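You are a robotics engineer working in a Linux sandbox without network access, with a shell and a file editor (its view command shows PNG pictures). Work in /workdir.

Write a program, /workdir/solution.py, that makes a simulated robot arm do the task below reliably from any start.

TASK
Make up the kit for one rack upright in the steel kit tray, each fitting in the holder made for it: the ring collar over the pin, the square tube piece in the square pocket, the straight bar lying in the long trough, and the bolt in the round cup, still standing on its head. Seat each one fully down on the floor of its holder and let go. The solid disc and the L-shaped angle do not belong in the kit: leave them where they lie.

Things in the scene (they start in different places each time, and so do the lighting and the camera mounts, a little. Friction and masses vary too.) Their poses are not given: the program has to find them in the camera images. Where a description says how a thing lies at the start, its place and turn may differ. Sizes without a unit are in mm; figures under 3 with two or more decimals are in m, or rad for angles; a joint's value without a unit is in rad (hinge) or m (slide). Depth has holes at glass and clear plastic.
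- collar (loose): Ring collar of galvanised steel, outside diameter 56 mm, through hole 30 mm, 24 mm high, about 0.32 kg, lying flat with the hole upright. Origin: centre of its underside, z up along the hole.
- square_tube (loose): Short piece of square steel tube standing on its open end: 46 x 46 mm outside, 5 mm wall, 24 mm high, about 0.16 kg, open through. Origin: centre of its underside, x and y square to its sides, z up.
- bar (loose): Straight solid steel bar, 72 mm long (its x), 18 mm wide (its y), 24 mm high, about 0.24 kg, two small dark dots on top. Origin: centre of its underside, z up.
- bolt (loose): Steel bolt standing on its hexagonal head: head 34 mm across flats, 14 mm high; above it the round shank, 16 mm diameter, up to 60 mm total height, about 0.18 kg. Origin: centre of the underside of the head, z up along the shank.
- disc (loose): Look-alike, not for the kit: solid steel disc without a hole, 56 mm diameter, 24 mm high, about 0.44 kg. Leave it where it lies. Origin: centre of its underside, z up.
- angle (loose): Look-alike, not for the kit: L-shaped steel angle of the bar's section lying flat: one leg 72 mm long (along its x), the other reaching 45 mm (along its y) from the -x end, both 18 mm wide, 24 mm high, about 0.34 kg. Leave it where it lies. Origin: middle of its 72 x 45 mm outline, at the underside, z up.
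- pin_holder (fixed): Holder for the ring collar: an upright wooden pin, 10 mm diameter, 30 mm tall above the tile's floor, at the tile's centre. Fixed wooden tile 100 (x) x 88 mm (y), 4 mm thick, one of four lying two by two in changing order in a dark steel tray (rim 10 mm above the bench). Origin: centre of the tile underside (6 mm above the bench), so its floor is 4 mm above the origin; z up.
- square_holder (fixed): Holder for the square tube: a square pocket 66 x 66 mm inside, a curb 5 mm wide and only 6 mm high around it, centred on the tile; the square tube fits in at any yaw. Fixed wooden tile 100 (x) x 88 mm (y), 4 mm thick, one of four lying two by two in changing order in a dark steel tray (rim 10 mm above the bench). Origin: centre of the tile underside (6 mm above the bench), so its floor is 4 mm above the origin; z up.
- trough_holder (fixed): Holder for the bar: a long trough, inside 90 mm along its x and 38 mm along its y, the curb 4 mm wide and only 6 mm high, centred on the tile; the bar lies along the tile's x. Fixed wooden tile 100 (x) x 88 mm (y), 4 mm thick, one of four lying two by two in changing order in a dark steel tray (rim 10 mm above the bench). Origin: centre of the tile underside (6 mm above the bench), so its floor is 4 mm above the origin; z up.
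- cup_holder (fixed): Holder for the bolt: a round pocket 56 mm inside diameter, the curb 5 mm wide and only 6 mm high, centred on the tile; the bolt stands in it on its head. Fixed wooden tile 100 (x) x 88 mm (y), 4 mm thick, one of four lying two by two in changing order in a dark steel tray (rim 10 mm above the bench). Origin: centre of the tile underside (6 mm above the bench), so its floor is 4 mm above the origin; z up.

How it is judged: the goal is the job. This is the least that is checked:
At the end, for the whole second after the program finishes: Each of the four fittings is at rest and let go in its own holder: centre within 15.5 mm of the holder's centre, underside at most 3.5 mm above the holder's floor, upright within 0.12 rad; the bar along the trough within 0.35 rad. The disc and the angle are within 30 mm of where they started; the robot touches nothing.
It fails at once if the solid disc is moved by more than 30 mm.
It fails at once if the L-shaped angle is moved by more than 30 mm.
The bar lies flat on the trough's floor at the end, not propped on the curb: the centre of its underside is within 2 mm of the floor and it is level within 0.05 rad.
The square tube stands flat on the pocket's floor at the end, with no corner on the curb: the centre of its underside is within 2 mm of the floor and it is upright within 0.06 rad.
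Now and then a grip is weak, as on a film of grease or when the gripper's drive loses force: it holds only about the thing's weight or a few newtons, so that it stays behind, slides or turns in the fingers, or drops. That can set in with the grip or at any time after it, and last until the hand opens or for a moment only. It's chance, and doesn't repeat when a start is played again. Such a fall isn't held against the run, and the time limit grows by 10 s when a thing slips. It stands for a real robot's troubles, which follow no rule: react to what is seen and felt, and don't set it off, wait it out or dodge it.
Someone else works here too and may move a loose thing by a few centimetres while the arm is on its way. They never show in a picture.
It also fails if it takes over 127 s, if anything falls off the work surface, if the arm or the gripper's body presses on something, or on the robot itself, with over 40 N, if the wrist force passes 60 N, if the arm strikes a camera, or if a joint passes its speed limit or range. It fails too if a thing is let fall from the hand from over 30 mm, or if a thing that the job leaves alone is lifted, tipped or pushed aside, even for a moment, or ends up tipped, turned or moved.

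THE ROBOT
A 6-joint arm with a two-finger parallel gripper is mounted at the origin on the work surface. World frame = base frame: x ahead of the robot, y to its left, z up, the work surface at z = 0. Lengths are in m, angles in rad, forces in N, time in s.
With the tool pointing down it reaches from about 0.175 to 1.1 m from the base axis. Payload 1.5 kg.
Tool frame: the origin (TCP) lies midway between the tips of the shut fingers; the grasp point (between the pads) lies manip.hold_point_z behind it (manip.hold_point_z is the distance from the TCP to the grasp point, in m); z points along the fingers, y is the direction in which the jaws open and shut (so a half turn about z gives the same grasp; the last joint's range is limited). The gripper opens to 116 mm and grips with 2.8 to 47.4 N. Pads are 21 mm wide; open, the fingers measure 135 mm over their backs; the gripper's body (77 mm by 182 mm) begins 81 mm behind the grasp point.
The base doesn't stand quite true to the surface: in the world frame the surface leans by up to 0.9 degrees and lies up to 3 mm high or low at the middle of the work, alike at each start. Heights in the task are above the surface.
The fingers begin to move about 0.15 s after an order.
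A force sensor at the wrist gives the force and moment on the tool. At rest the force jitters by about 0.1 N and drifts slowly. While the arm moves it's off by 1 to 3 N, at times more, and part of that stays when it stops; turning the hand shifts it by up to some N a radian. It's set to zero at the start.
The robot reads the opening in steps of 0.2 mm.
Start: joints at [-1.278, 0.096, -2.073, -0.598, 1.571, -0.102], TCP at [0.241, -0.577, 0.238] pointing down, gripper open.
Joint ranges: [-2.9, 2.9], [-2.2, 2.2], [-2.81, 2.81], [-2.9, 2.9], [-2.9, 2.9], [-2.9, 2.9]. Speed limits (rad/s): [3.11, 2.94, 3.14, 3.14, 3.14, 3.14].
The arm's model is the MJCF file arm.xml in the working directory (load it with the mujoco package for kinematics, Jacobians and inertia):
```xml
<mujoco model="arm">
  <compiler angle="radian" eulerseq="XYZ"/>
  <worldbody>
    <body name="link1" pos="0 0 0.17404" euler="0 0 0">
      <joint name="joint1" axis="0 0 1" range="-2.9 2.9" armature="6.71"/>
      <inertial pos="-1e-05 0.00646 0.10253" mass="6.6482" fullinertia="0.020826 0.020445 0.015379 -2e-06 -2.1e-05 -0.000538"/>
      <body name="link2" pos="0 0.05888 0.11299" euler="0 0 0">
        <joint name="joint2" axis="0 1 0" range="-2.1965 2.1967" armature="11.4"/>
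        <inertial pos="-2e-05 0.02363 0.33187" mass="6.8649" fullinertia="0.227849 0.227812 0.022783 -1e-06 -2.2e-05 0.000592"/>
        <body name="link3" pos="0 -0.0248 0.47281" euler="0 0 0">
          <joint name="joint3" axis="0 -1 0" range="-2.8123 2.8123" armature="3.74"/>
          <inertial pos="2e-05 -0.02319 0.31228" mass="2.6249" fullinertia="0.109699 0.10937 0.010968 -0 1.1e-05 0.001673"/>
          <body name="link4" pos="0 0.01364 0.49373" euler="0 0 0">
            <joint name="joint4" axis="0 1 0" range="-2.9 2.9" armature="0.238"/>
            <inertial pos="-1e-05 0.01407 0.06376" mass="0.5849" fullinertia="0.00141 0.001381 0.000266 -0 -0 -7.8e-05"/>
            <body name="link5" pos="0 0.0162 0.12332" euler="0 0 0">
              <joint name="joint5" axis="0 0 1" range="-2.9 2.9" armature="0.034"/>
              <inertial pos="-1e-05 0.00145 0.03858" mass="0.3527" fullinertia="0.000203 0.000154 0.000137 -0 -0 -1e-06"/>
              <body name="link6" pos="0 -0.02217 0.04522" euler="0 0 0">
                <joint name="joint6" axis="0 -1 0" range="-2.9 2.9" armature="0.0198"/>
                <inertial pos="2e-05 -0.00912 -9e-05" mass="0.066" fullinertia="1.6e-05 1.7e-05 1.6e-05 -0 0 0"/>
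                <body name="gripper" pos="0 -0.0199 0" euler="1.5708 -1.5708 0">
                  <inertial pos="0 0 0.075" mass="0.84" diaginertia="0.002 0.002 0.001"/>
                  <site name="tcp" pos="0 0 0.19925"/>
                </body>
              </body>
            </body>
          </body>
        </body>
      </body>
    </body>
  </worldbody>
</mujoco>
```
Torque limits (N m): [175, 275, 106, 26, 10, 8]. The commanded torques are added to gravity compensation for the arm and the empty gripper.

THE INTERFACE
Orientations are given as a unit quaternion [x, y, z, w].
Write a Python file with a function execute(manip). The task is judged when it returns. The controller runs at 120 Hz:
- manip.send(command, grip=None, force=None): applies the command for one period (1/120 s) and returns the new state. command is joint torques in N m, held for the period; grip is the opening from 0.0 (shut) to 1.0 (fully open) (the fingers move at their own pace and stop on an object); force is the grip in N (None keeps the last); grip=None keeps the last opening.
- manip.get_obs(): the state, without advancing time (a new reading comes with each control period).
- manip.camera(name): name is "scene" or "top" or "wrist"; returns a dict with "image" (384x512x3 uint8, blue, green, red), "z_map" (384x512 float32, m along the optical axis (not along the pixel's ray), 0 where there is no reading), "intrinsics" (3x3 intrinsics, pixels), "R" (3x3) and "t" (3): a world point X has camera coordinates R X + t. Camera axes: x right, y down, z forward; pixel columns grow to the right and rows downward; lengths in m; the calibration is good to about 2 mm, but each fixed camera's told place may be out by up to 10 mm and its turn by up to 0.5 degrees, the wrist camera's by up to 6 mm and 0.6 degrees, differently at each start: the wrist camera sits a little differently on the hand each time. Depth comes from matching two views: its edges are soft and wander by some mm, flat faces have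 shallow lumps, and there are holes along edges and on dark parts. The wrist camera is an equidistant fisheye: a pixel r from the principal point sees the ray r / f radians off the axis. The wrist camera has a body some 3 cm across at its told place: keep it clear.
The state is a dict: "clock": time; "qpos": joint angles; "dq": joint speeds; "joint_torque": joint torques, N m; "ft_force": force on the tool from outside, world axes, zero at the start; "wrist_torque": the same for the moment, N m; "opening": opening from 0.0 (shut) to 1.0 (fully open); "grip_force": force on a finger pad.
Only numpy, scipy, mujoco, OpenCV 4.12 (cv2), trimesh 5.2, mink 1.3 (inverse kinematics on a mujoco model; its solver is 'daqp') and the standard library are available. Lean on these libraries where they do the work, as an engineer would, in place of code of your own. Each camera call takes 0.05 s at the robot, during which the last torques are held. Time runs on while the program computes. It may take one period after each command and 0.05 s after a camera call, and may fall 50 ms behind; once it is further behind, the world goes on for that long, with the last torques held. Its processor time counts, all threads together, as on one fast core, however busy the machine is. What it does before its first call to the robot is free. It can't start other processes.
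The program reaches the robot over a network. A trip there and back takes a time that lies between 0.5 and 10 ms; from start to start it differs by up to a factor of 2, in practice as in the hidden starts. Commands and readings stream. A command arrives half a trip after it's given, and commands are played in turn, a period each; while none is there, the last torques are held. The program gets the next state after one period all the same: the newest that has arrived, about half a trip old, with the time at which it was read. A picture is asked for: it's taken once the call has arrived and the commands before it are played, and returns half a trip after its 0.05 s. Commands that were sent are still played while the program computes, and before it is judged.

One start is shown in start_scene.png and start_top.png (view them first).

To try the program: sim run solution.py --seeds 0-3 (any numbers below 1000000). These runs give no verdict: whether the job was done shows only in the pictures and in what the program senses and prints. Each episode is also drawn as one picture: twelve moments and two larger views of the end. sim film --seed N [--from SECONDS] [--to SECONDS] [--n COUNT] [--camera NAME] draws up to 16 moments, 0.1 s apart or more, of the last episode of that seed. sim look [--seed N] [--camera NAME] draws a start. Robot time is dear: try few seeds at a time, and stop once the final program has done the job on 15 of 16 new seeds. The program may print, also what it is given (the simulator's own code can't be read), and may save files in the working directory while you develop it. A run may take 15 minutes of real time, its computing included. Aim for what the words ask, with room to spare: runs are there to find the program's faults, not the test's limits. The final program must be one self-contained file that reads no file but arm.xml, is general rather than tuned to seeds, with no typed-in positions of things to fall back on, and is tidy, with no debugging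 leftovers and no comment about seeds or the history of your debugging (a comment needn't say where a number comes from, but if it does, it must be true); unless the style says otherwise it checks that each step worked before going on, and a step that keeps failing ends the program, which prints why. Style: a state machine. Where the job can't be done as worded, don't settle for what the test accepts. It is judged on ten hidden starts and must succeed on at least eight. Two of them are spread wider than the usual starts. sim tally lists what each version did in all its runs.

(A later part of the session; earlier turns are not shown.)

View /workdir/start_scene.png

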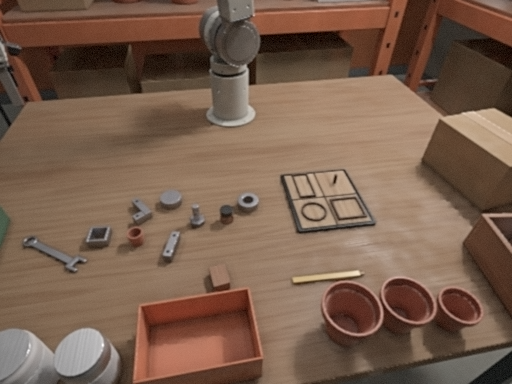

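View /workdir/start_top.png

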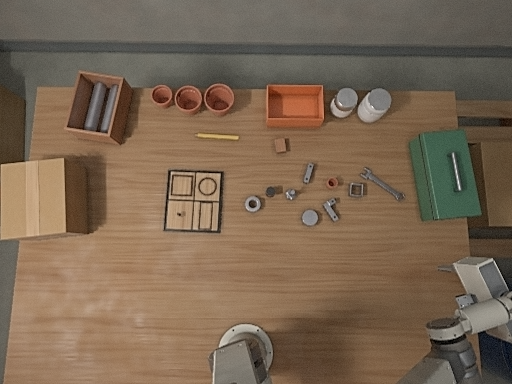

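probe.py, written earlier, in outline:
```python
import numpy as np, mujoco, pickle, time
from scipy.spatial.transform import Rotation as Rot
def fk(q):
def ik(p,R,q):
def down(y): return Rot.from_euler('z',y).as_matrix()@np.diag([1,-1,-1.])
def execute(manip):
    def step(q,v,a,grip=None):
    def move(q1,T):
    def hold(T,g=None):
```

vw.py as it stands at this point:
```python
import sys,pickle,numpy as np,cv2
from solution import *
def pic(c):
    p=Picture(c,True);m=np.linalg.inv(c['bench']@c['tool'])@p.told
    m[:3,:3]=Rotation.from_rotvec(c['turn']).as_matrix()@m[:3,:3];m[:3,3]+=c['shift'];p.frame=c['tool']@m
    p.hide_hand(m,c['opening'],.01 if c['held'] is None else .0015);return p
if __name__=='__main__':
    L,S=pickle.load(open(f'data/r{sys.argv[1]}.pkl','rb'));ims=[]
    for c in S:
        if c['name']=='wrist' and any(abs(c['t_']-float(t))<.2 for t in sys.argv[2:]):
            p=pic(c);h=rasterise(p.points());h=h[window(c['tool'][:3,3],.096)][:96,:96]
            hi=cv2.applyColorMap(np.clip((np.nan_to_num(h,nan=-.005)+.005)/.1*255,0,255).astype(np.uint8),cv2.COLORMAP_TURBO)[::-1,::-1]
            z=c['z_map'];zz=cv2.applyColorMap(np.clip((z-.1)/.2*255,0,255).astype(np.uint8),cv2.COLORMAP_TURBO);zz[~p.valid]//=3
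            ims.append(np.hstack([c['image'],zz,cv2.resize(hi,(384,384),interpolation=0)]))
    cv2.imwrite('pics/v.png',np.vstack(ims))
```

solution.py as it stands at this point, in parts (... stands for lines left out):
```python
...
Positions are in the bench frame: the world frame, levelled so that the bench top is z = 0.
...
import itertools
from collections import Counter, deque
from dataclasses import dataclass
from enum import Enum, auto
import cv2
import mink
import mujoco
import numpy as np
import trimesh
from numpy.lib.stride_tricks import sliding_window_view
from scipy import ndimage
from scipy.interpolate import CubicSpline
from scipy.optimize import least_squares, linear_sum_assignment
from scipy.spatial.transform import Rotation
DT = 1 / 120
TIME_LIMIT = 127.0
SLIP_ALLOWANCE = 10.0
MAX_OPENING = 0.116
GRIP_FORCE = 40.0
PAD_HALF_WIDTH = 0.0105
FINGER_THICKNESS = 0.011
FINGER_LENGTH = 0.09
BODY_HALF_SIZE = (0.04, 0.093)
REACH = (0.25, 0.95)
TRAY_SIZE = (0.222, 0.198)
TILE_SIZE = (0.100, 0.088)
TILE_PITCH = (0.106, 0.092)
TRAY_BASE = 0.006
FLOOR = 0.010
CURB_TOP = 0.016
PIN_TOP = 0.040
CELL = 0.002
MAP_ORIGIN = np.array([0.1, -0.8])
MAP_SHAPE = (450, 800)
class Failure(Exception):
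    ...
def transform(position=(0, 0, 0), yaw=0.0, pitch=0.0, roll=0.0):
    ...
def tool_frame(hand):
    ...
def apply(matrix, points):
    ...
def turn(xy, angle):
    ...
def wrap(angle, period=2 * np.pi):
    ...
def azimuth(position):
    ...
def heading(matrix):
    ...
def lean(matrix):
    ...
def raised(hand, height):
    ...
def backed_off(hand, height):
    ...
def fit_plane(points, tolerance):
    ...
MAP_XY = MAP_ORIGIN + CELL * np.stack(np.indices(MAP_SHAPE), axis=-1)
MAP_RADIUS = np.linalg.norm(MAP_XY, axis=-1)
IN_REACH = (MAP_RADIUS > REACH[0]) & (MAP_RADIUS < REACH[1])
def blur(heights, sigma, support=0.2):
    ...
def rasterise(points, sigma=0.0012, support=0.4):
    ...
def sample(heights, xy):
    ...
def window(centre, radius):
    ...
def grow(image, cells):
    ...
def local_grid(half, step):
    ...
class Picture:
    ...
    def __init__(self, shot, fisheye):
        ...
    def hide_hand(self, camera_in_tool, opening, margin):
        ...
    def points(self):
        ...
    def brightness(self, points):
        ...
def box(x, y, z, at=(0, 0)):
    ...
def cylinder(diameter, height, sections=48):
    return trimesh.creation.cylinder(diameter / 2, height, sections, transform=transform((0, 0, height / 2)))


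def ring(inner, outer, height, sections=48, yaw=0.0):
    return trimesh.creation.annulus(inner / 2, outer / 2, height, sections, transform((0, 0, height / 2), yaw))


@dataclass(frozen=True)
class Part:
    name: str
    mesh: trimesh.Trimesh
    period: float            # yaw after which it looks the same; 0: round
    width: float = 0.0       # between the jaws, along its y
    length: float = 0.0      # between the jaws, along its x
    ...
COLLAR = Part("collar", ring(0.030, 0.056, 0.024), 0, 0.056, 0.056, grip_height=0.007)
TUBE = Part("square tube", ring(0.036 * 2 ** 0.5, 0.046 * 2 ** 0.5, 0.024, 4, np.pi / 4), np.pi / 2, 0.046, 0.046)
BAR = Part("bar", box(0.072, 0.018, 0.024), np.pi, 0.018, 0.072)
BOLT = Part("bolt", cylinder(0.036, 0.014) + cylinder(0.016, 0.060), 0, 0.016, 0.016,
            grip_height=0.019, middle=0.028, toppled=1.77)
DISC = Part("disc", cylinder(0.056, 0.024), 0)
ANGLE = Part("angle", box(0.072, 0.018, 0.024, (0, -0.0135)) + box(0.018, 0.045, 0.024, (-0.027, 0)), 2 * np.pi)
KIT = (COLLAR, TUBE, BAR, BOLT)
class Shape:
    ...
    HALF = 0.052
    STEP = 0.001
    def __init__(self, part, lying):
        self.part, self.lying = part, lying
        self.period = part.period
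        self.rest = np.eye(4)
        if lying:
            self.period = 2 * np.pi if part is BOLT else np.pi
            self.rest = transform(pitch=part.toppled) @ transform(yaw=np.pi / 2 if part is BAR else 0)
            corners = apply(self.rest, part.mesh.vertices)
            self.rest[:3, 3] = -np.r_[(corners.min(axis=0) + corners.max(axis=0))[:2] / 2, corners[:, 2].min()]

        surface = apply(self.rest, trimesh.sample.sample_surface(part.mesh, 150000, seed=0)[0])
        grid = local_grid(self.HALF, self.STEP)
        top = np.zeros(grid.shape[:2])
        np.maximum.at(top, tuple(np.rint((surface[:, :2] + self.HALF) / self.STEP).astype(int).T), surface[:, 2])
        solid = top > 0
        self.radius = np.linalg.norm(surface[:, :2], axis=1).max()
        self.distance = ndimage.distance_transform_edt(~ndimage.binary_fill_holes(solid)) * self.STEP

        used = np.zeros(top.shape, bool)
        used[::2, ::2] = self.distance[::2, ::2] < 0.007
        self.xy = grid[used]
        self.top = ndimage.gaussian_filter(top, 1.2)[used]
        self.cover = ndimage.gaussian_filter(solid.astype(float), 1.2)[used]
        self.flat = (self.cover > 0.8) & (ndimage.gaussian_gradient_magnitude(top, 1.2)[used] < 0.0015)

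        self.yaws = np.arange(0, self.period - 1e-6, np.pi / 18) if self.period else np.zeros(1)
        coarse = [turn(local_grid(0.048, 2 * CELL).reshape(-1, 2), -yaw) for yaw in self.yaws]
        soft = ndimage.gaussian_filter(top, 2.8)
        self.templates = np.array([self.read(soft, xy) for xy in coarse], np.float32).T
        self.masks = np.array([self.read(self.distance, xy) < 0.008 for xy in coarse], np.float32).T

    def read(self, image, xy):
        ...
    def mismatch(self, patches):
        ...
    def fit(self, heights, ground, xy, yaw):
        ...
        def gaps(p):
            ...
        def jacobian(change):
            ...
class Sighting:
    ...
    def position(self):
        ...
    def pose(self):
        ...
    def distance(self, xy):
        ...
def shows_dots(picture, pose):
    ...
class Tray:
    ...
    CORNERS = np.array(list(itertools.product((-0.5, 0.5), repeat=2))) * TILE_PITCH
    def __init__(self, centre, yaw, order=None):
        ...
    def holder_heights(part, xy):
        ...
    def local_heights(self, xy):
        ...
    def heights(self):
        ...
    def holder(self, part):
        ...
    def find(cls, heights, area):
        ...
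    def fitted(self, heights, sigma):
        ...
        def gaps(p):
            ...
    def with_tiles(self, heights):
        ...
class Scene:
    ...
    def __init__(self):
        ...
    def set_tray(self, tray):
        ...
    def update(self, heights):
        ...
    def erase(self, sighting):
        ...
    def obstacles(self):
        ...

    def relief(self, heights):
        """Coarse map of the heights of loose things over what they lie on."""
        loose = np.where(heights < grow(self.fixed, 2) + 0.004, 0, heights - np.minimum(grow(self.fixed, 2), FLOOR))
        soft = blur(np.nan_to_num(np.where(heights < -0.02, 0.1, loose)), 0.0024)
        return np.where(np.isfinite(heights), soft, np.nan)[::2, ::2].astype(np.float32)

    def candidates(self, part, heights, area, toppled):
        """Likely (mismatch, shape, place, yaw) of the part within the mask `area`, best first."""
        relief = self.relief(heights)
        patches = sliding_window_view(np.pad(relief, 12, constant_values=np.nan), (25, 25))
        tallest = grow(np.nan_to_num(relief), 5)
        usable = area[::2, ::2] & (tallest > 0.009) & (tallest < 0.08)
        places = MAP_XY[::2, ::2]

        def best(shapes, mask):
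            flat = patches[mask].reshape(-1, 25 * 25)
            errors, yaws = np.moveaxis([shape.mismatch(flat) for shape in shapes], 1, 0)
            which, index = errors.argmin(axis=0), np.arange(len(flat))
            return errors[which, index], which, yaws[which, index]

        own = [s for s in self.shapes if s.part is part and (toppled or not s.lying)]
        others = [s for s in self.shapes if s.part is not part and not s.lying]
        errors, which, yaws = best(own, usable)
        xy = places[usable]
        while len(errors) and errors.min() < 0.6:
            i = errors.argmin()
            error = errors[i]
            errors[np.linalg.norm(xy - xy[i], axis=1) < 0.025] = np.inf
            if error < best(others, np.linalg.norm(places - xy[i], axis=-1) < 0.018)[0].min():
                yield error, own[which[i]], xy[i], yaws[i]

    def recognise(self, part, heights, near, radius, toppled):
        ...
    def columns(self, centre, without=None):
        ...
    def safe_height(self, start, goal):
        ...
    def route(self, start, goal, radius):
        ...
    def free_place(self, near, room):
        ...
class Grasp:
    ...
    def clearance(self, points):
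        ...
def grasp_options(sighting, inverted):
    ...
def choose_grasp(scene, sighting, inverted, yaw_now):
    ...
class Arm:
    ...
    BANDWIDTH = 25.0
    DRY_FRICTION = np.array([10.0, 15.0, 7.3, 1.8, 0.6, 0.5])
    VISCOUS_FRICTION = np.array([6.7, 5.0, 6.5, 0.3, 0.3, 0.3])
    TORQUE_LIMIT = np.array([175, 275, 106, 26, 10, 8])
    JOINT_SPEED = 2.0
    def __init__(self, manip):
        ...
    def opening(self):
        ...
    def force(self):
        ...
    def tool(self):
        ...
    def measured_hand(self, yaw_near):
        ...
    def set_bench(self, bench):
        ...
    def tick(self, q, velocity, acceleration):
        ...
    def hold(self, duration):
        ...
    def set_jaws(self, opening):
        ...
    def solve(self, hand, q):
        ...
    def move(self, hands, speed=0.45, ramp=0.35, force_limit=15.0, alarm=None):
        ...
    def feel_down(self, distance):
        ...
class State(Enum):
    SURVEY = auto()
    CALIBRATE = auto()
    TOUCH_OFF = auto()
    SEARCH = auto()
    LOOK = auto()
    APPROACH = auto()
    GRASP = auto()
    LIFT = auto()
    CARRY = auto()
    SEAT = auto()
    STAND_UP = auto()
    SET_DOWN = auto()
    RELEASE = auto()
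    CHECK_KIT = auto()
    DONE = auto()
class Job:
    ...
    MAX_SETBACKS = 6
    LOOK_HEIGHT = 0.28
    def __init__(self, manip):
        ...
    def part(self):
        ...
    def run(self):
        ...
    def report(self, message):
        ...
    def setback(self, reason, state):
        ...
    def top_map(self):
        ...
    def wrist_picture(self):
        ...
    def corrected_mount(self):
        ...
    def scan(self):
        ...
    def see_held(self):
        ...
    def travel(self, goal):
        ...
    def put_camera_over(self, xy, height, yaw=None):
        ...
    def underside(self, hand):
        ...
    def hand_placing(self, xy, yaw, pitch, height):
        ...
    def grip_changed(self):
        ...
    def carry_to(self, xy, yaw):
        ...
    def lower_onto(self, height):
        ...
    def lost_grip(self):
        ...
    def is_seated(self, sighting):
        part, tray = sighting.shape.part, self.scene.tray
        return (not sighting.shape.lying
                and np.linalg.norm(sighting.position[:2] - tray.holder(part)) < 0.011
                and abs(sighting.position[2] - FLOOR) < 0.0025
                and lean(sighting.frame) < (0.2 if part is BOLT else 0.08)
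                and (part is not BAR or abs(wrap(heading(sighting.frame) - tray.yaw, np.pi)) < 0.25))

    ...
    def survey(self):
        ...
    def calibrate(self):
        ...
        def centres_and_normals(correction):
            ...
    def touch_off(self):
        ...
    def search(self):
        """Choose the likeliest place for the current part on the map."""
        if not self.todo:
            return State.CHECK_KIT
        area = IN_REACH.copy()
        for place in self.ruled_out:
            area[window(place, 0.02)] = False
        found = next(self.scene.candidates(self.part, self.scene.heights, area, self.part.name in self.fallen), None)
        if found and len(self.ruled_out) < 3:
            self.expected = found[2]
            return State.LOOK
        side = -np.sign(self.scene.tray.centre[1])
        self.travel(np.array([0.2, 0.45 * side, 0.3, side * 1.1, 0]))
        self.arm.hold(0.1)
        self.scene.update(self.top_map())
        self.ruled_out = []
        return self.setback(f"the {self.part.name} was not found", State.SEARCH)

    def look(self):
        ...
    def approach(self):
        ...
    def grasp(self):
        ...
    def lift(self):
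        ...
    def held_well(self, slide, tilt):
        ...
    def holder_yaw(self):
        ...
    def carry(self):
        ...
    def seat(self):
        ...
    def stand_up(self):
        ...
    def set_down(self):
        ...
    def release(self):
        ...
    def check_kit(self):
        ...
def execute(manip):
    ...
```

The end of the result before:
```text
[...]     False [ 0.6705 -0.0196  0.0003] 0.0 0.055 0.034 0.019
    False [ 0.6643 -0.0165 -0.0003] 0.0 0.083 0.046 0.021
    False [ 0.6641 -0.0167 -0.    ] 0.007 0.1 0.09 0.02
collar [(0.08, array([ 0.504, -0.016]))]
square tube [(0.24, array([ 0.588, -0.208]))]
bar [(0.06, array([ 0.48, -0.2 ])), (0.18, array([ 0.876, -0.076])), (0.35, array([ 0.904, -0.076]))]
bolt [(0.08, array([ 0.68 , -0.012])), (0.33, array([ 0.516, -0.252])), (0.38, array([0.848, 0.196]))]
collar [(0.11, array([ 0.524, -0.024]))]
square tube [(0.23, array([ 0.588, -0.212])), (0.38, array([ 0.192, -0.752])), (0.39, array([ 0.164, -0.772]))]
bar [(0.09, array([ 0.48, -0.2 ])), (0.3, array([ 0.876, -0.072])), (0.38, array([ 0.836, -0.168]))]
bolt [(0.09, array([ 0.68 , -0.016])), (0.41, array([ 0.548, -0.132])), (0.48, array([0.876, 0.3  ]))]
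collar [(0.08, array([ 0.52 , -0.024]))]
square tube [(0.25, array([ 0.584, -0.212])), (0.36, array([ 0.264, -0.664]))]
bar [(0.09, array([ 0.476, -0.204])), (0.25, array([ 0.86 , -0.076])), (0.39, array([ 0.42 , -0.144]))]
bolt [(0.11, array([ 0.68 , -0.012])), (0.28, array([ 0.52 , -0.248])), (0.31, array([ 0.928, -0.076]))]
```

```bash
cd /workdir; python - <<'E'
s=open('solution.py').read()
s=s.replace("astype(float), 1.2)","astype(float), 1.3)").replace("(top, 1.2)","(top, 1.3)")
s=s.replace('''    def candidates(self, part, heights, area, toppled):
        """Likely (mismatch, shape, place, yaw) of the part within the mask `area`, best first."""''','''    def candidates(self, part, heights, area, toppled, doubt=0.0):
        """Likely (mismatch, shape, place, yaw) of the part within the mask `area`, best first.

        A place is passed over if another thing explains it better by more than `doubt`.
        """''')
s=s.replace("if error < best(others","if error - doubt < best(others")
s=s.replace("found = next(self.scene.candidates(self.part, self.scene.heights, area, self.part.name in self.fallen), None)","toppled = self.part.name in self.fallen\n        found = next(self.scene.candidates(self.part, self.scene.heights, area, toppled, doubt=0.1), None)")
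s=s.replace("and lean(sighting.frame) < (0.2 if part is BOLT else 0.08)","and lean(sighting.frame) < (0.2 if part in (BAR, BOLT) else 0.06)")
s=s.replace("@dataclass(frozen=True)","@dataclass(frozen=True, eq=False)")
open('solution.py','w').write(s)
E
cat > off4.py <<'E'
import sys
from vw import *
np.set_printoptions(precision=4,suppress=True,linewidth=200)
sc=Scene()
L,S=pickle.load(open(f'data/r21839003.pkl','rb'))
sc.set_tray(Tray(*S[-1]['tray']))
class J: top_shift=np.array([-.017,-.002])
ims=[]
for c in S[:5]:
    if c['name']=='top':
        J.manip=type('m',(),dict(camera=lambda n:c));sc.update(Job.top_map(J))
    elif c['st']=='calibrate':
        c=dict(c,shift=S[-1]['shift'],turn=S[-1]['turn']);p=pic(c);p.frame=np.linalg.inv(S[-1]['bench'])@p.frame;sc.update(rasterise(p.points()))
    print(c['name'],[(round(float(e),2),xy) for e,s,xy,y in sc.candidates(COLLAR,sc.heights,IN_REACH,False,.1)][:3])
    ims.append(cv2.applyColorMap(np.clip((np.nan_to_num(sc.heights,nan=-.005)+.005)/.05*255,0,255).astype(np.uint8),cv2.COLORMAP_TURBO)[340:90:-1,620:180:-1])
cv2.imwrite('pics/v.png',cv2.resize(np.vstack([np.hstack(ims[i:i+2]) for i in (1,3)]),None,fx=1.5,fy=1.5))
E
python off4.py; mv data/r* old;  sim run dev.py --seeds 2-3; cat data/r*.txt
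```

View /workdir/pics/v.png

```text
top [(0.1, array([ 0.488, -0.016])), (0.42, array([0.384, 0.788])), (0.45, array([0.932, 0.16 ]))]
wrist [(0.1, array([ 0.488, -0.016])), (0.42, array([0.384, 0.788])), (0.45, array([0.932, 0.16 ]))]
wrist [(0.42, array([0.384, 0.788])), (0.48, array([ 0.268, -0.748])), (0.49, array([ 0.832, -0.144]))]
wrist [(0.12, array([ 0.508, -0.028])), (0.42, array([0.384, 0.788])), (0.48, array([ 0.268, -0.748]))]
top [(0.17, array([ 0.504, -0.024])), (0.4, array([ 0.152, -0.768])), (0.4, array([0.384, 0.788]))]
seed 2: ran (21.05 s, 0.45 s of it while the program computed)
  peaks (forces smoothed over 0.04 s; joint_speed as a share of its limit): {'wrist_N': 13.88, 'joint_speed': 0.64}; upsets: ['collar was moved 19 mm at 1.7 s']
  printed:
      19.3 s  the collar is seated
    Traceback (most recent call last):
      File "/workdir/dev.py", line 38, in finish
        try: job.run();job.report('complete')
             ~~~~~~~^^
      File "/workdir/solution.py", line 813, in run
        state = getattr(self, state.name.lower())()
      File "/workdir/dev.py", line 22, in w
        r.st=n;ev(n.upper(),job.todo[0].name if job.todo else '',job.arm.hand);return f()
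                                                                                      ~^^
      File "/workdir/solution.py", line 1033, in look
        self.put_camera_over(self.expected, self.LOOK_HEIGHT)
        ~~~~~~~~~~~~~~~~~~~~^^^^^^^^^^^^^^^^^^^^^^^^^^^^^^^^^
      File "/workdir/solution.py", line 886, in put_camera_over
        self.travel(hand)
        ~~~~~~~~~~~^^^^^^
      File "/workdir/solution.py", line 878, in travel
        if not self.arm.move(corners + [goal]):
               ~~~~~~~~~~~~~^^^^^^^^^^^^^^^^^^
      File "/workdir/dev.py", line 30, in m2
        ok=mv(*a,**k)
      File "/workdir/solution.py", line 729, in move
        joints.append(self.solve(hand, joints[-1]))
                      ~~~~~~~~~~^^^^^^^^^^^^^^^^^^
      File "/workdir/solution.py", line 717, in solve
        raise Failure(f"the arm cannot reach {np.round(hand, 3)}")
    solution.Failure: the arm cannot reach [ 0.307 -0.089  0.101  0.239  0.   ]
    
    tag 21847881 mount [ 0.004  -0.     -0.0014] [ 0.0029 -0.0004  0.    ] bench [0.009  0.0013 1.    ] 0.0021010446846784865
seed 3: ran (56.71 s, 0.68 s of it while the program computed)
  peaks (forces smoothed over 0.04 s; joint_speed as a share of its limit): {'wrist_N': 16.8, 'joint_speed': 0.64}; upsets: ['collar was moved 25 mm at 10.5 s']
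  printed:
      15.5 s  the collar slipped out of the fingers
      26.8 s  the collar is seated
      37.7 s  the square tube is seated
      48.6 s  the bar is seated
    Traceback (most recent call last):
      File "/workdir/dev.py", line 38, in finish
        try: job.run();job.report('complete')
             ~~~~~~~^^
      File "/workdir/solution.py", line 813, in run
        state = getattr(self, state.name.lower())()
      File "/workdir/dev.py", line 22, in w
        r.st=n;ev(n.upper(),job.todo[0].name if job.todo else '',job.arm.hand);return f()
                                                                                      ~^^
      File "/workdir/solution.py", line 1121, in carry
        if self.carry_to(self.scene.tray.holder(self.part), self.holder_yaw()) and self.held_well(0.008, 0.3):
           ~~~~~~~~~~~~~^^^^^^^^^^^^^^^^^^^^^^^^^^^^^^^^^^^^^^^^^^^^^^^^^^^^^^
      File "/workdir/solution.py", line 913, in carry_to
        return self.arm.move(hands[1:], 0.25, 0.5, 10.0, self.grip_changed)
               ~~~~~~~~~~~~~^^^^^^^^^^^^^^^^^^^^^^^^^^^^^^^^^^^^^^^^^^^^^^^
      File "/workdir/dev.py", line 30, in m2
        ok=mv(*a,**k)
      File "/workdir/solution.py", line 729, in move
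        joints.append(self.solve(hand, joints[-1]))
                      ~~~~~~~~~~^^^^^^^^^^^^^^^^^^
      File "/workdir/solution.py", line 717, in solve
        raise Failure(f"the arm cannot reach {np.round(hand, 3)}")
    solution.Failure: the arm cannot reach [ 0.285 -0.166  0.056  0.     0.   ]
    
    tag 21852618 mount [-0.001  -0.0004  0.0029] [-0.0062  0.0027  0.    ] bench [0.009  0.0013 1.    ] 0.0020723591965032496
seed 2 drawn, picture: /workdir/pics/film_7_2.png
seed 3 drawn, picture: /workdir/pics/film_7_3.png
2 run
  0.00 SURVEY collar [ 0.2408 -0.5762  0.2377 -1.175   0.0016]
  0.23 CALIBRATE collar [ 0.2408 -0.5762  0.2377 -1.175   0.0016]
  4.87 TOUCH_OFF collar [0.5678 0.1136 0.1555 1.7643 0.0006]
  8.46     stopped [ 0.5756  0.1213  0.0114  0.208  -0.0002] [-7.7934 -0.9678 13.1651] under None
  9.03 SEARCH collar [0.5757 0.1212 0.07   0.2075 0.    ]
  9.03 LOOK collar [0.5757 0.1212 0.07   0.2075 0.    ]
 10.11     fit collar  [ 0.5107 -0.0273 -0.    ] yaw 0.000 lean 0.006 err 0.017 rel [ 0.0151 -0.2638]
 10.11 APPROACH collar [ 0.4458 -0.0498  0.1006  0.2075  0.    ]
 11.11     fit collar  [ 0.5107 -0.0269  0.0002] yaw 0.000 lean 0.010 err 0.025 rel [ 0.015  -0.2634]
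 11.11 GRASP collar [ 0.5107 -0.0273  0.0473  0.2618  0.    ]
 12.71 LIFT collar [ 0.5107 -0.0273  0.007   0.2618  0.    ]
 13.31     fit collar  [ 0.5109 -0.0271  0.022 ] yaw 0.000 lean 0.009 err 0.056 rel [ 0.0153 -0.2636]
 13.31 CARRY collar [ 0.5107 -0.0273  0.029   0.2618  0.    ]
 15.47     fit collar  [0.4963 0.2353 0.0524] yaw 0.000 lean 0.005 err 0.089 rel [ 0.0006 -0.0011]
 15.47 SEAT collar [0.4958 0.2364 0.0592 0.2618 0.    ]
 17.58     stopped [ 0.4953  0.2364  0.0172  0.2632 -0.0001] [-0.1567  0.0087 -1.1759] under 0.0101
 17.58 RELEASE collar [ 0.4953  0.2364  0.0172  0.2632 -0.0001]
 18.62 LOOK collar [ 0.4953  0.2364  0.0722  0.2632 -0.0001]
 19.27     fit collar  [0.4956 0.2365 0.0101] yaw 0.000 lean 0.002 err 0.050 rel [-0.      0.0001]
 19.27 ## the collar is seated
 19.27 SEARCH square tube [0.4304 0.2109 0.1006 0.2632 0.    ]
 19.27 LOOK square tube [0.4304 0.2109 0.1006 0.2632 0.    ]
  0.00 SURVEY collar [ 0.2408 -0.5762  0.2377 -1.175   0.0016]
  0.23 CALIBRATE collar [ 0.2408 -0.5762  0.2377 -1.175   0.0016]
  4.99 TOUCH_OFF collar [0.4583 0.166  0.1498 1.9364 0.0018]
  9.07     stopped [ 0.3765  0.1874  0.0071  0.4624 -0.0004] [-9.1153 -2.8431 17.5278] under None
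  9.64 SEARCH collar [0.3766 0.1873 0.07   0.4616 0.    ]
  9.64 LOOK collar [0.3766 0.1873 0.07   0.4616 0.    ]
 11.46     fit collar  [ 0.4969 -0.307   0.0001] yaw 0.000 lean 0.009 err 0.018 rel [ 0.0145 -0.4998]
 11.46 APPROACH collar [ 0.4574 -0.3658  0.1006  0.4616  0.    ]
 12.53     fit collar  [ 0.4974 -0.3073 -0.    ] yaw 0.000 lean 0.007 err 0.027 rel [ 0.015 -0.5  ]
 12.53 GRASP collar [ 0.497  -0.307   0.0471  0.5236  0.    ]
 14.12 LIFT collar [ 0.497  -0.307   0.0071  0.5236  0.    ]
 14.47     stopped [ 0.4976 -0.3078  0.024   0.5226  0.0004] [-0.0843  0.1131 12.0725] under 0.0166
 15.52 ## the collar slipped out of the fingers
 15.52 LOOK collar [ 0.4976 -0.3078  0.1     0.5226  0.0004]
 16.18     fit collar  [ 0.4975 -0.3073  0.0001] yaw 0.120 lean 0.006 err 0.010 rel [ 0.0151 -0.5001]
 16.18 APPROACH collar [ 0.4414 -0.3491  0.1007  0.5226  0.    ]
 17.27     fit collar  [ 0.4976 -0.3074 -0.    ] yaw 0.000 lean 0.008 err 0.028 rel [ 0.0152 -0.5001]
 17.27 GRASP collar [ 0.4975 -0.3073  0.0471  0.6433  0.    ]
 18.87 LIFT collar [ 0.4975 -0.3073  0.0071  0.6433  0.    ]
 19.47     fit collar  [ 0.4978 -0.3078  0.0214] yaw 0.120 lean 0.002 err 0.061 rel [ 0.0154 -0.5006]
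 19.47 CARRY collar [ 0.4975 -0.3073  0.0291  0.6433  0.    ]
 22.92     fit collar  [0.4826 0.1923 0.0522] yaw 0.120 lean 0.000 err 0.076 rel [ 0.0002 -0.0004]
 22.92 SEAT collar [0.4823 0.1928 0.0598 0.6433 0.    ]
 25.07     stopped [ 0.482   0.1929  0.0175  0.6444 -0.0005] [-0.7663  0.2212  0.7064] under 0.0098
 25.07 RELEASE collar [ 0.482   0.1929  0.0175  0.6444 -0.0005]
 26.11 LOOK collar [ 0.482   0.1929  0.0725  0.6444 -0.0005]
 26.77     fit collar  [0.4822 0.1932 0.0101] yaw 0.007 lean 0.005 err 0.068 rel [-0.0002  0.0004]
 26.77 ## the collar is seated
 26.77 SEARCH square tube [0.4313 0.1451 0.1006 0.6444 0.    ]
 26.77 LOOK square tube [0.4313 0.1451 0.1006 0.6444 0.    ]
 28.15     fit square tube  [ 0.4902 -0.1216 -0.0008] yaw 0.500 lean 0.016 err 0.046 rel [ 0.1137 -0.3089]
 28.15 APPROACH square tube [ 0.4412 -0.1678  0.1007  0.6444  0.    ]
 29.14     fit square tube  [ 0.4911 -0.1214 -0.0003] yaw 0.487 lean 0.014 err 0.065 rel [ 0.1146 -0.3087]
 29.14 GRASP square tube [ 0.4904 -0.1216  0.0553  0.5002  0.    ]
 30.90 LIFT square tube [ 0.4904 -0.1216  0.0082  0.5002  0.    ]
 31.50     fit square tube  [ 0.4915 -0.1213  0.0214] yaw 0.500 lean 0.033 err 0.150 rel [ 0.115  -0.3086]
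 31.50 CARRY square tube [ 0.4904 -0.1216  0.0302  0.5002  0.    ]
 34.09     fit square tube  [0.377  0.1865 0.0358] yaw 0.050 lean 0.024 err 0.196 rel [ 0.0004 -0.0008]
 34.09 SEAT square tube [0.3761 0.1872 0.0443 0.052  0.    ]
 35.93     stopped [ 0.3765  0.1874  0.0184  0.054  -0.0009] [-1.0541 -0.1331  4.9958] under 0.009
 35.93 RELEASE square tube [ 0.3765  0.1874  0.0184  0.054  -0.0009]
 36.97 LOOK square tube [ 0.3764  0.1874  0.0734  0.054  -0.0009]
 37.73     fit square tube  [0.3766 0.1876 0.0093] yaw 0.050 lean 0.017 err 0.052 rel [0.0001 0.0003]
 37.73 ## the square tube is seated
 37.73 SEARCH bar [0.3077 0.1759 0.1006 0.054  0.    ]
 37.73 LOOK bar [0.3077 0.1759 0.1006 0.054  0.    ]
 38.82     fit bar  [0.4633 0.0035 0.0002] yaw 0.724 lean 0.008 err 0.020 rel [-0.0144 -0.2811]
 38.82 APPROACH bar [ 0.3952 -0.0075  0.1006  0.054   0.    ]
 39.93     fit bar  [0.4637 0.0033 0.0001] yaw 0.734 lean 0.002 err 0.013 rel [-0.014  -0.2814]
 39.93 GRASP bar [0.4633 0.0035 0.0544 0.7236 0.    ]
 41.65 LIFT bar [0.4633 0.0035 0.0092 0.7236 0.    ]
 42.25     fit bar  [0.4638 0.0025 0.0218] yaw 0.744 lean 0.004 err 0.080 rel [-0.0139 -0.2822]
 42.25 CARRY bar [0.4633 0.0035 0.0312 0.7236 0.    ]
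 45.30     fit bar  [0.4779 0.2844 0.032 ] yaw 0.019 lean 0.001 err 0.085 rel [ 0.0002 -0.0002]
 45.30 SEAT bar [0.4784 0.2854 0.0415 0.0307 0.    ]
 46.91     stopped [0.4784 0.2844 0.0194 0.0635 0.0001] [-0.6579 -0.5083  1.5397] under 0.0099
 46.91 RELEASE bar [0.4784 0.2844 0.0194 0.0635 0.0001]
 47.94 LOOK bar [0.4784 0.2844 0.0744 0.0635 0.0001]
 48.60     fit bar  [0.4794 0.2845 0.0101] yaw 0.060 lean 0.006 err 0.018 rel [ 0.0017 -0.0001]
 48.60 ## the bar is seated
 48.60 SEARCH bolt [0.4097 0.2722 0.1006 0.0635 0.    ]
 48.60 LOOK bolt [0.4097 0.2722 0.1006 0.0635 0.    ]
 50.81     fit bolt  [ 0.4577 -0.4111  0.0001] yaw 0.000 lean 0.002 err 0.018 rel [ 0.0859 -0.6903]
 50.81 APPROACH bolt [ 0.3873 -0.4241  0.1007  0.0635  0.    ]
 51.97     fit bolt  [ 0.4572 -0.4115  0.    ] yaw 0.000 lean 0.041 err 0.049 rel [ 0.0854 -0.6907]
 51.97 GRASP bolt [ 0.4577 -0.4111  0.0805  0.      0.    ]
 54.04 LIFT bolt [ 0.4577 -0.4111  0.0191  0.      0.    ]
 54.64     fit bolt  [ 0.4574 -0.4123  0.0197] yaw -0.003 lean 0.130 err 0.158 rel [ 0.0856 -0.6915]
 54.64 CARRY bolt [ 0.4577 -0.4111  0.0411  0.      0.    ]
```

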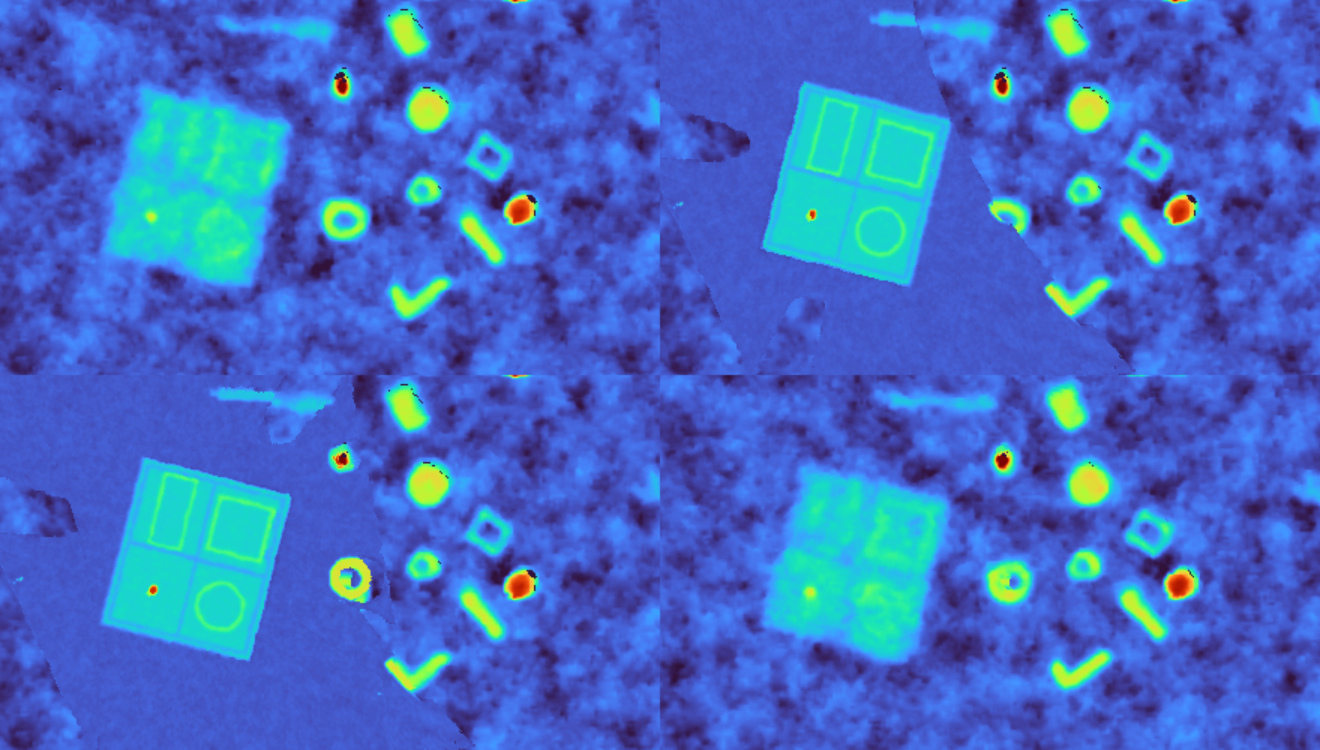

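```bash
cd /workdir; cat > lg.py <<'E'
import pickle,sys,numpy as np
np.set_printoptions(precision=2,suppress=True,linewidth=200)
from probe import fk
L,S=pickle.load(open(f'data/r{sys.argv[1]}.pkl','rb'))
for r in L[(L[:,0]>float(sys.argv[2]))&(L[:,0]<float(sys.argv[3]))][::int(sys.argv[4])]: print('%.3f'%r[0],fk(r[7:13])[0]*1000,r[25:28],'%.1f %.1f'%(r[28]*1000,r[29]))
E
python lg.py 21852618 13.9 14.9 3; python vw.py 21852618 31.5 42.25 51.97 54.64; python - <<'E'
from probe import *
for z in (0,.05,.1,.15,.2,.3):
    print(z,[(r,ik(np.array([r,0,z]),down(0),np.array([0,0,-2.3,-.7,1.57,0]))[1:4].round(2)) for r in (.32,.33,.35)])
E
```

View /workdir/pics/v.png

```text
13.908 [ 496.51 -306.68    5.05] [-0.1  -0.06 -0.38] 70.3 0.0
13.933 [ 496.51 -306.67    5.04] [-0.15 -0.14 -0.4 ] 67.7 0.0
13.958 [ 496.52 -306.68    5.05] [-0.37  0.09 -0.45] 64.9 0.0
13.983 [ 496.64 -306.77    5.13] [-0.37 -0.07 -0.33] 61.8 0.0
14.008 [ 496.73 -306.85    5.19] [-0.12 -0.12 -0.26] 58.8 0.0
14.033 [ 496.8  -306.89    5.23] [-3.48  0.33  2.04] 55.7 6.2
14.058 [ 496.81 -306.88    5.23] [-0.31  0.36 -1.04] 55.0 40.0
14.083 [ 496.8  -306.89    5.23] [-0.01 -0.03 -0.95] 55.0 40.0
14.108 [ 496.8  -306.89    5.23] [-0.    0.1  -0.61] 55.0 40.0
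14.133 [ 496.8  -306.89    5.23] [-0.01  0.05 -0.57] 55.0 40.0
14.158 [ 496.8  -306.88    5.22] [-0.01  0.06 -0.51] 55.0 40.0
14.183 [ 496.8  -306.88    5.23] [-0.15  0.04 -0.53] 55.0 40.0
14.208 [ 496.79 -306.88    5.24] [ 0.37 -0.26 -2.69] 55.0 40.0
14.233 [ 496.65 -306.79    5.49] [-0.86  0.36 -3.67] 54.5 39.6
14.258 [ 496.63 -306.79    6.42] [-0.52 -0.33 -4.75] 54.5 31.0
14.283 [ 496.69 -306.81    8.01] [-0.34  0.45 -4.21] 54.5 28.3
14.308 [ 496.86 -306.95   10.14] [-0.06  0.23 -3.76] 54.3 27.5
14.333 [ 497.07 -307.11   12.6 ] [-0.04  0.13 -3.12] 54.3 27.2
14.358 [ 497.28 -307.27   15.16] [-0.28 -0.22 -3.03] 54.3 27.1
14.383 [ 497.46 -307.41   17.68] [-0.38  0.05 -2.5 ] 54.0 27.0
14.408 [ 497.61 -307.53   20.11] [ 0.05 -0.39 -2.66] 53.3 26.9
14.433 [ 497.96 -307.79   22.54] [-0.73  0.14  2.39] 47.2 0.0
14.458 [ 498.15 -307.91   22.65] [ 3.22 -1.53  4.39] 40.8 0.0
14.483 [ 498.07 -307.9    22.31] [-0.82 -0.66 -1.95] 34.2 0.0
14.508 [ 498.07 -307.9    22.29] [-0.47  0.01 -0.3 ] 27.6 0.0
14.533 [ 498.01 -307.83   22.22] [-0.99  0.73 -1.34] 21.0 0.0
14.558 [ 498.11 -307.92   22.33] [-0.09 -0.61  0.27] 14.6 0.0
14.583 [ 497.98 -307.83   22.19] [-1.1   0.34 -1.23] 8.7 0.0
14.608 [ 498.1  -307.91   22.33] [-0.1  -0.22  0.32] 5.2 0.0
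14.633 [ 498.01 -307.85   22.22] [-1.03  0.13 -1.07] 3.1 0.0
14.658 [ 498.08 -307.89   22.29] [-0.44 -0.23 -0.19] 1.9 0.0
14.683 [ 498.04 -307.86   22.25] [-0.81  0.08 -0.7 ] 0.9 0.0
14.708 [ 498.05 -307.87   22.27] [-0.68  0.02 -0.46] 0.7 0.0
14.733 [ 498.05 -307.87   22.27] [-0.73  0.12 -0.38] 0.5 0.0
14.758 [ 498.05 -307.87   22.26] [-0.73  0.07 -0.57] 0.5 0.0
14.783 [ 498.06 -307.87   22.27] [-0.65 -0.14 -0.49] 0.5 0.0
14.808 [ 498.05 -307.86   22.26] [-0.72 -0.08 -0.53] 0.5 0.0
14.833 [ 498.05 -307.87   22.27] [-0.78 -0.08 -0.45] 0.5 0.0
14.858 [ 498.04 -307.86   22.28] [-0.49 -0.28 -0.77] 0.5 0.0
14.883 [ 497.95 -307.8    22.57] [-1.03  0.01 -1.21] 0.5 0.0
0 [(0.32, array([ 0.33, -2.83, -1.58])), (0.33, array([ 0.33, -2.81, -1.56])), (0.35, array([ 0.33, -2.77, -1.52]))]
0.05 [(0.32, array([-0.02, -2.84, -1.25])), (0.33, array([-0.  , -2.82, -1.25])), (0.35, array([ 0.04, -2.78, -1.25]))]
0.1 [(0.32, array([-0.33, -2.82, -0.92])), (0.33, array([-0.29, -2.8 , -0.94])), (0.35, array([-0.22, -2.76, -0.97]))]
0.15 [(0.32, array([-0.55, -2.77, -0.65])), (0.33, array([-0.51, -2.75, -0.68])), (0.35, array([-0.42, -2.72, -0.72]))]
0.2 [(0.32, array([-0.69, -2.7 , -0.44])), (0.33, array([-0.65, -2.69, -0.47])), (0.35, array([-0.56, -2.65, -0.52]))]
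0.3 [(0.32, array([-0.81, -2.53, -0.14])), (0.33, array([-0.78, -2.52, -0.17])), (0.35, array([-0.71, -2.49, -0.22]))]
```

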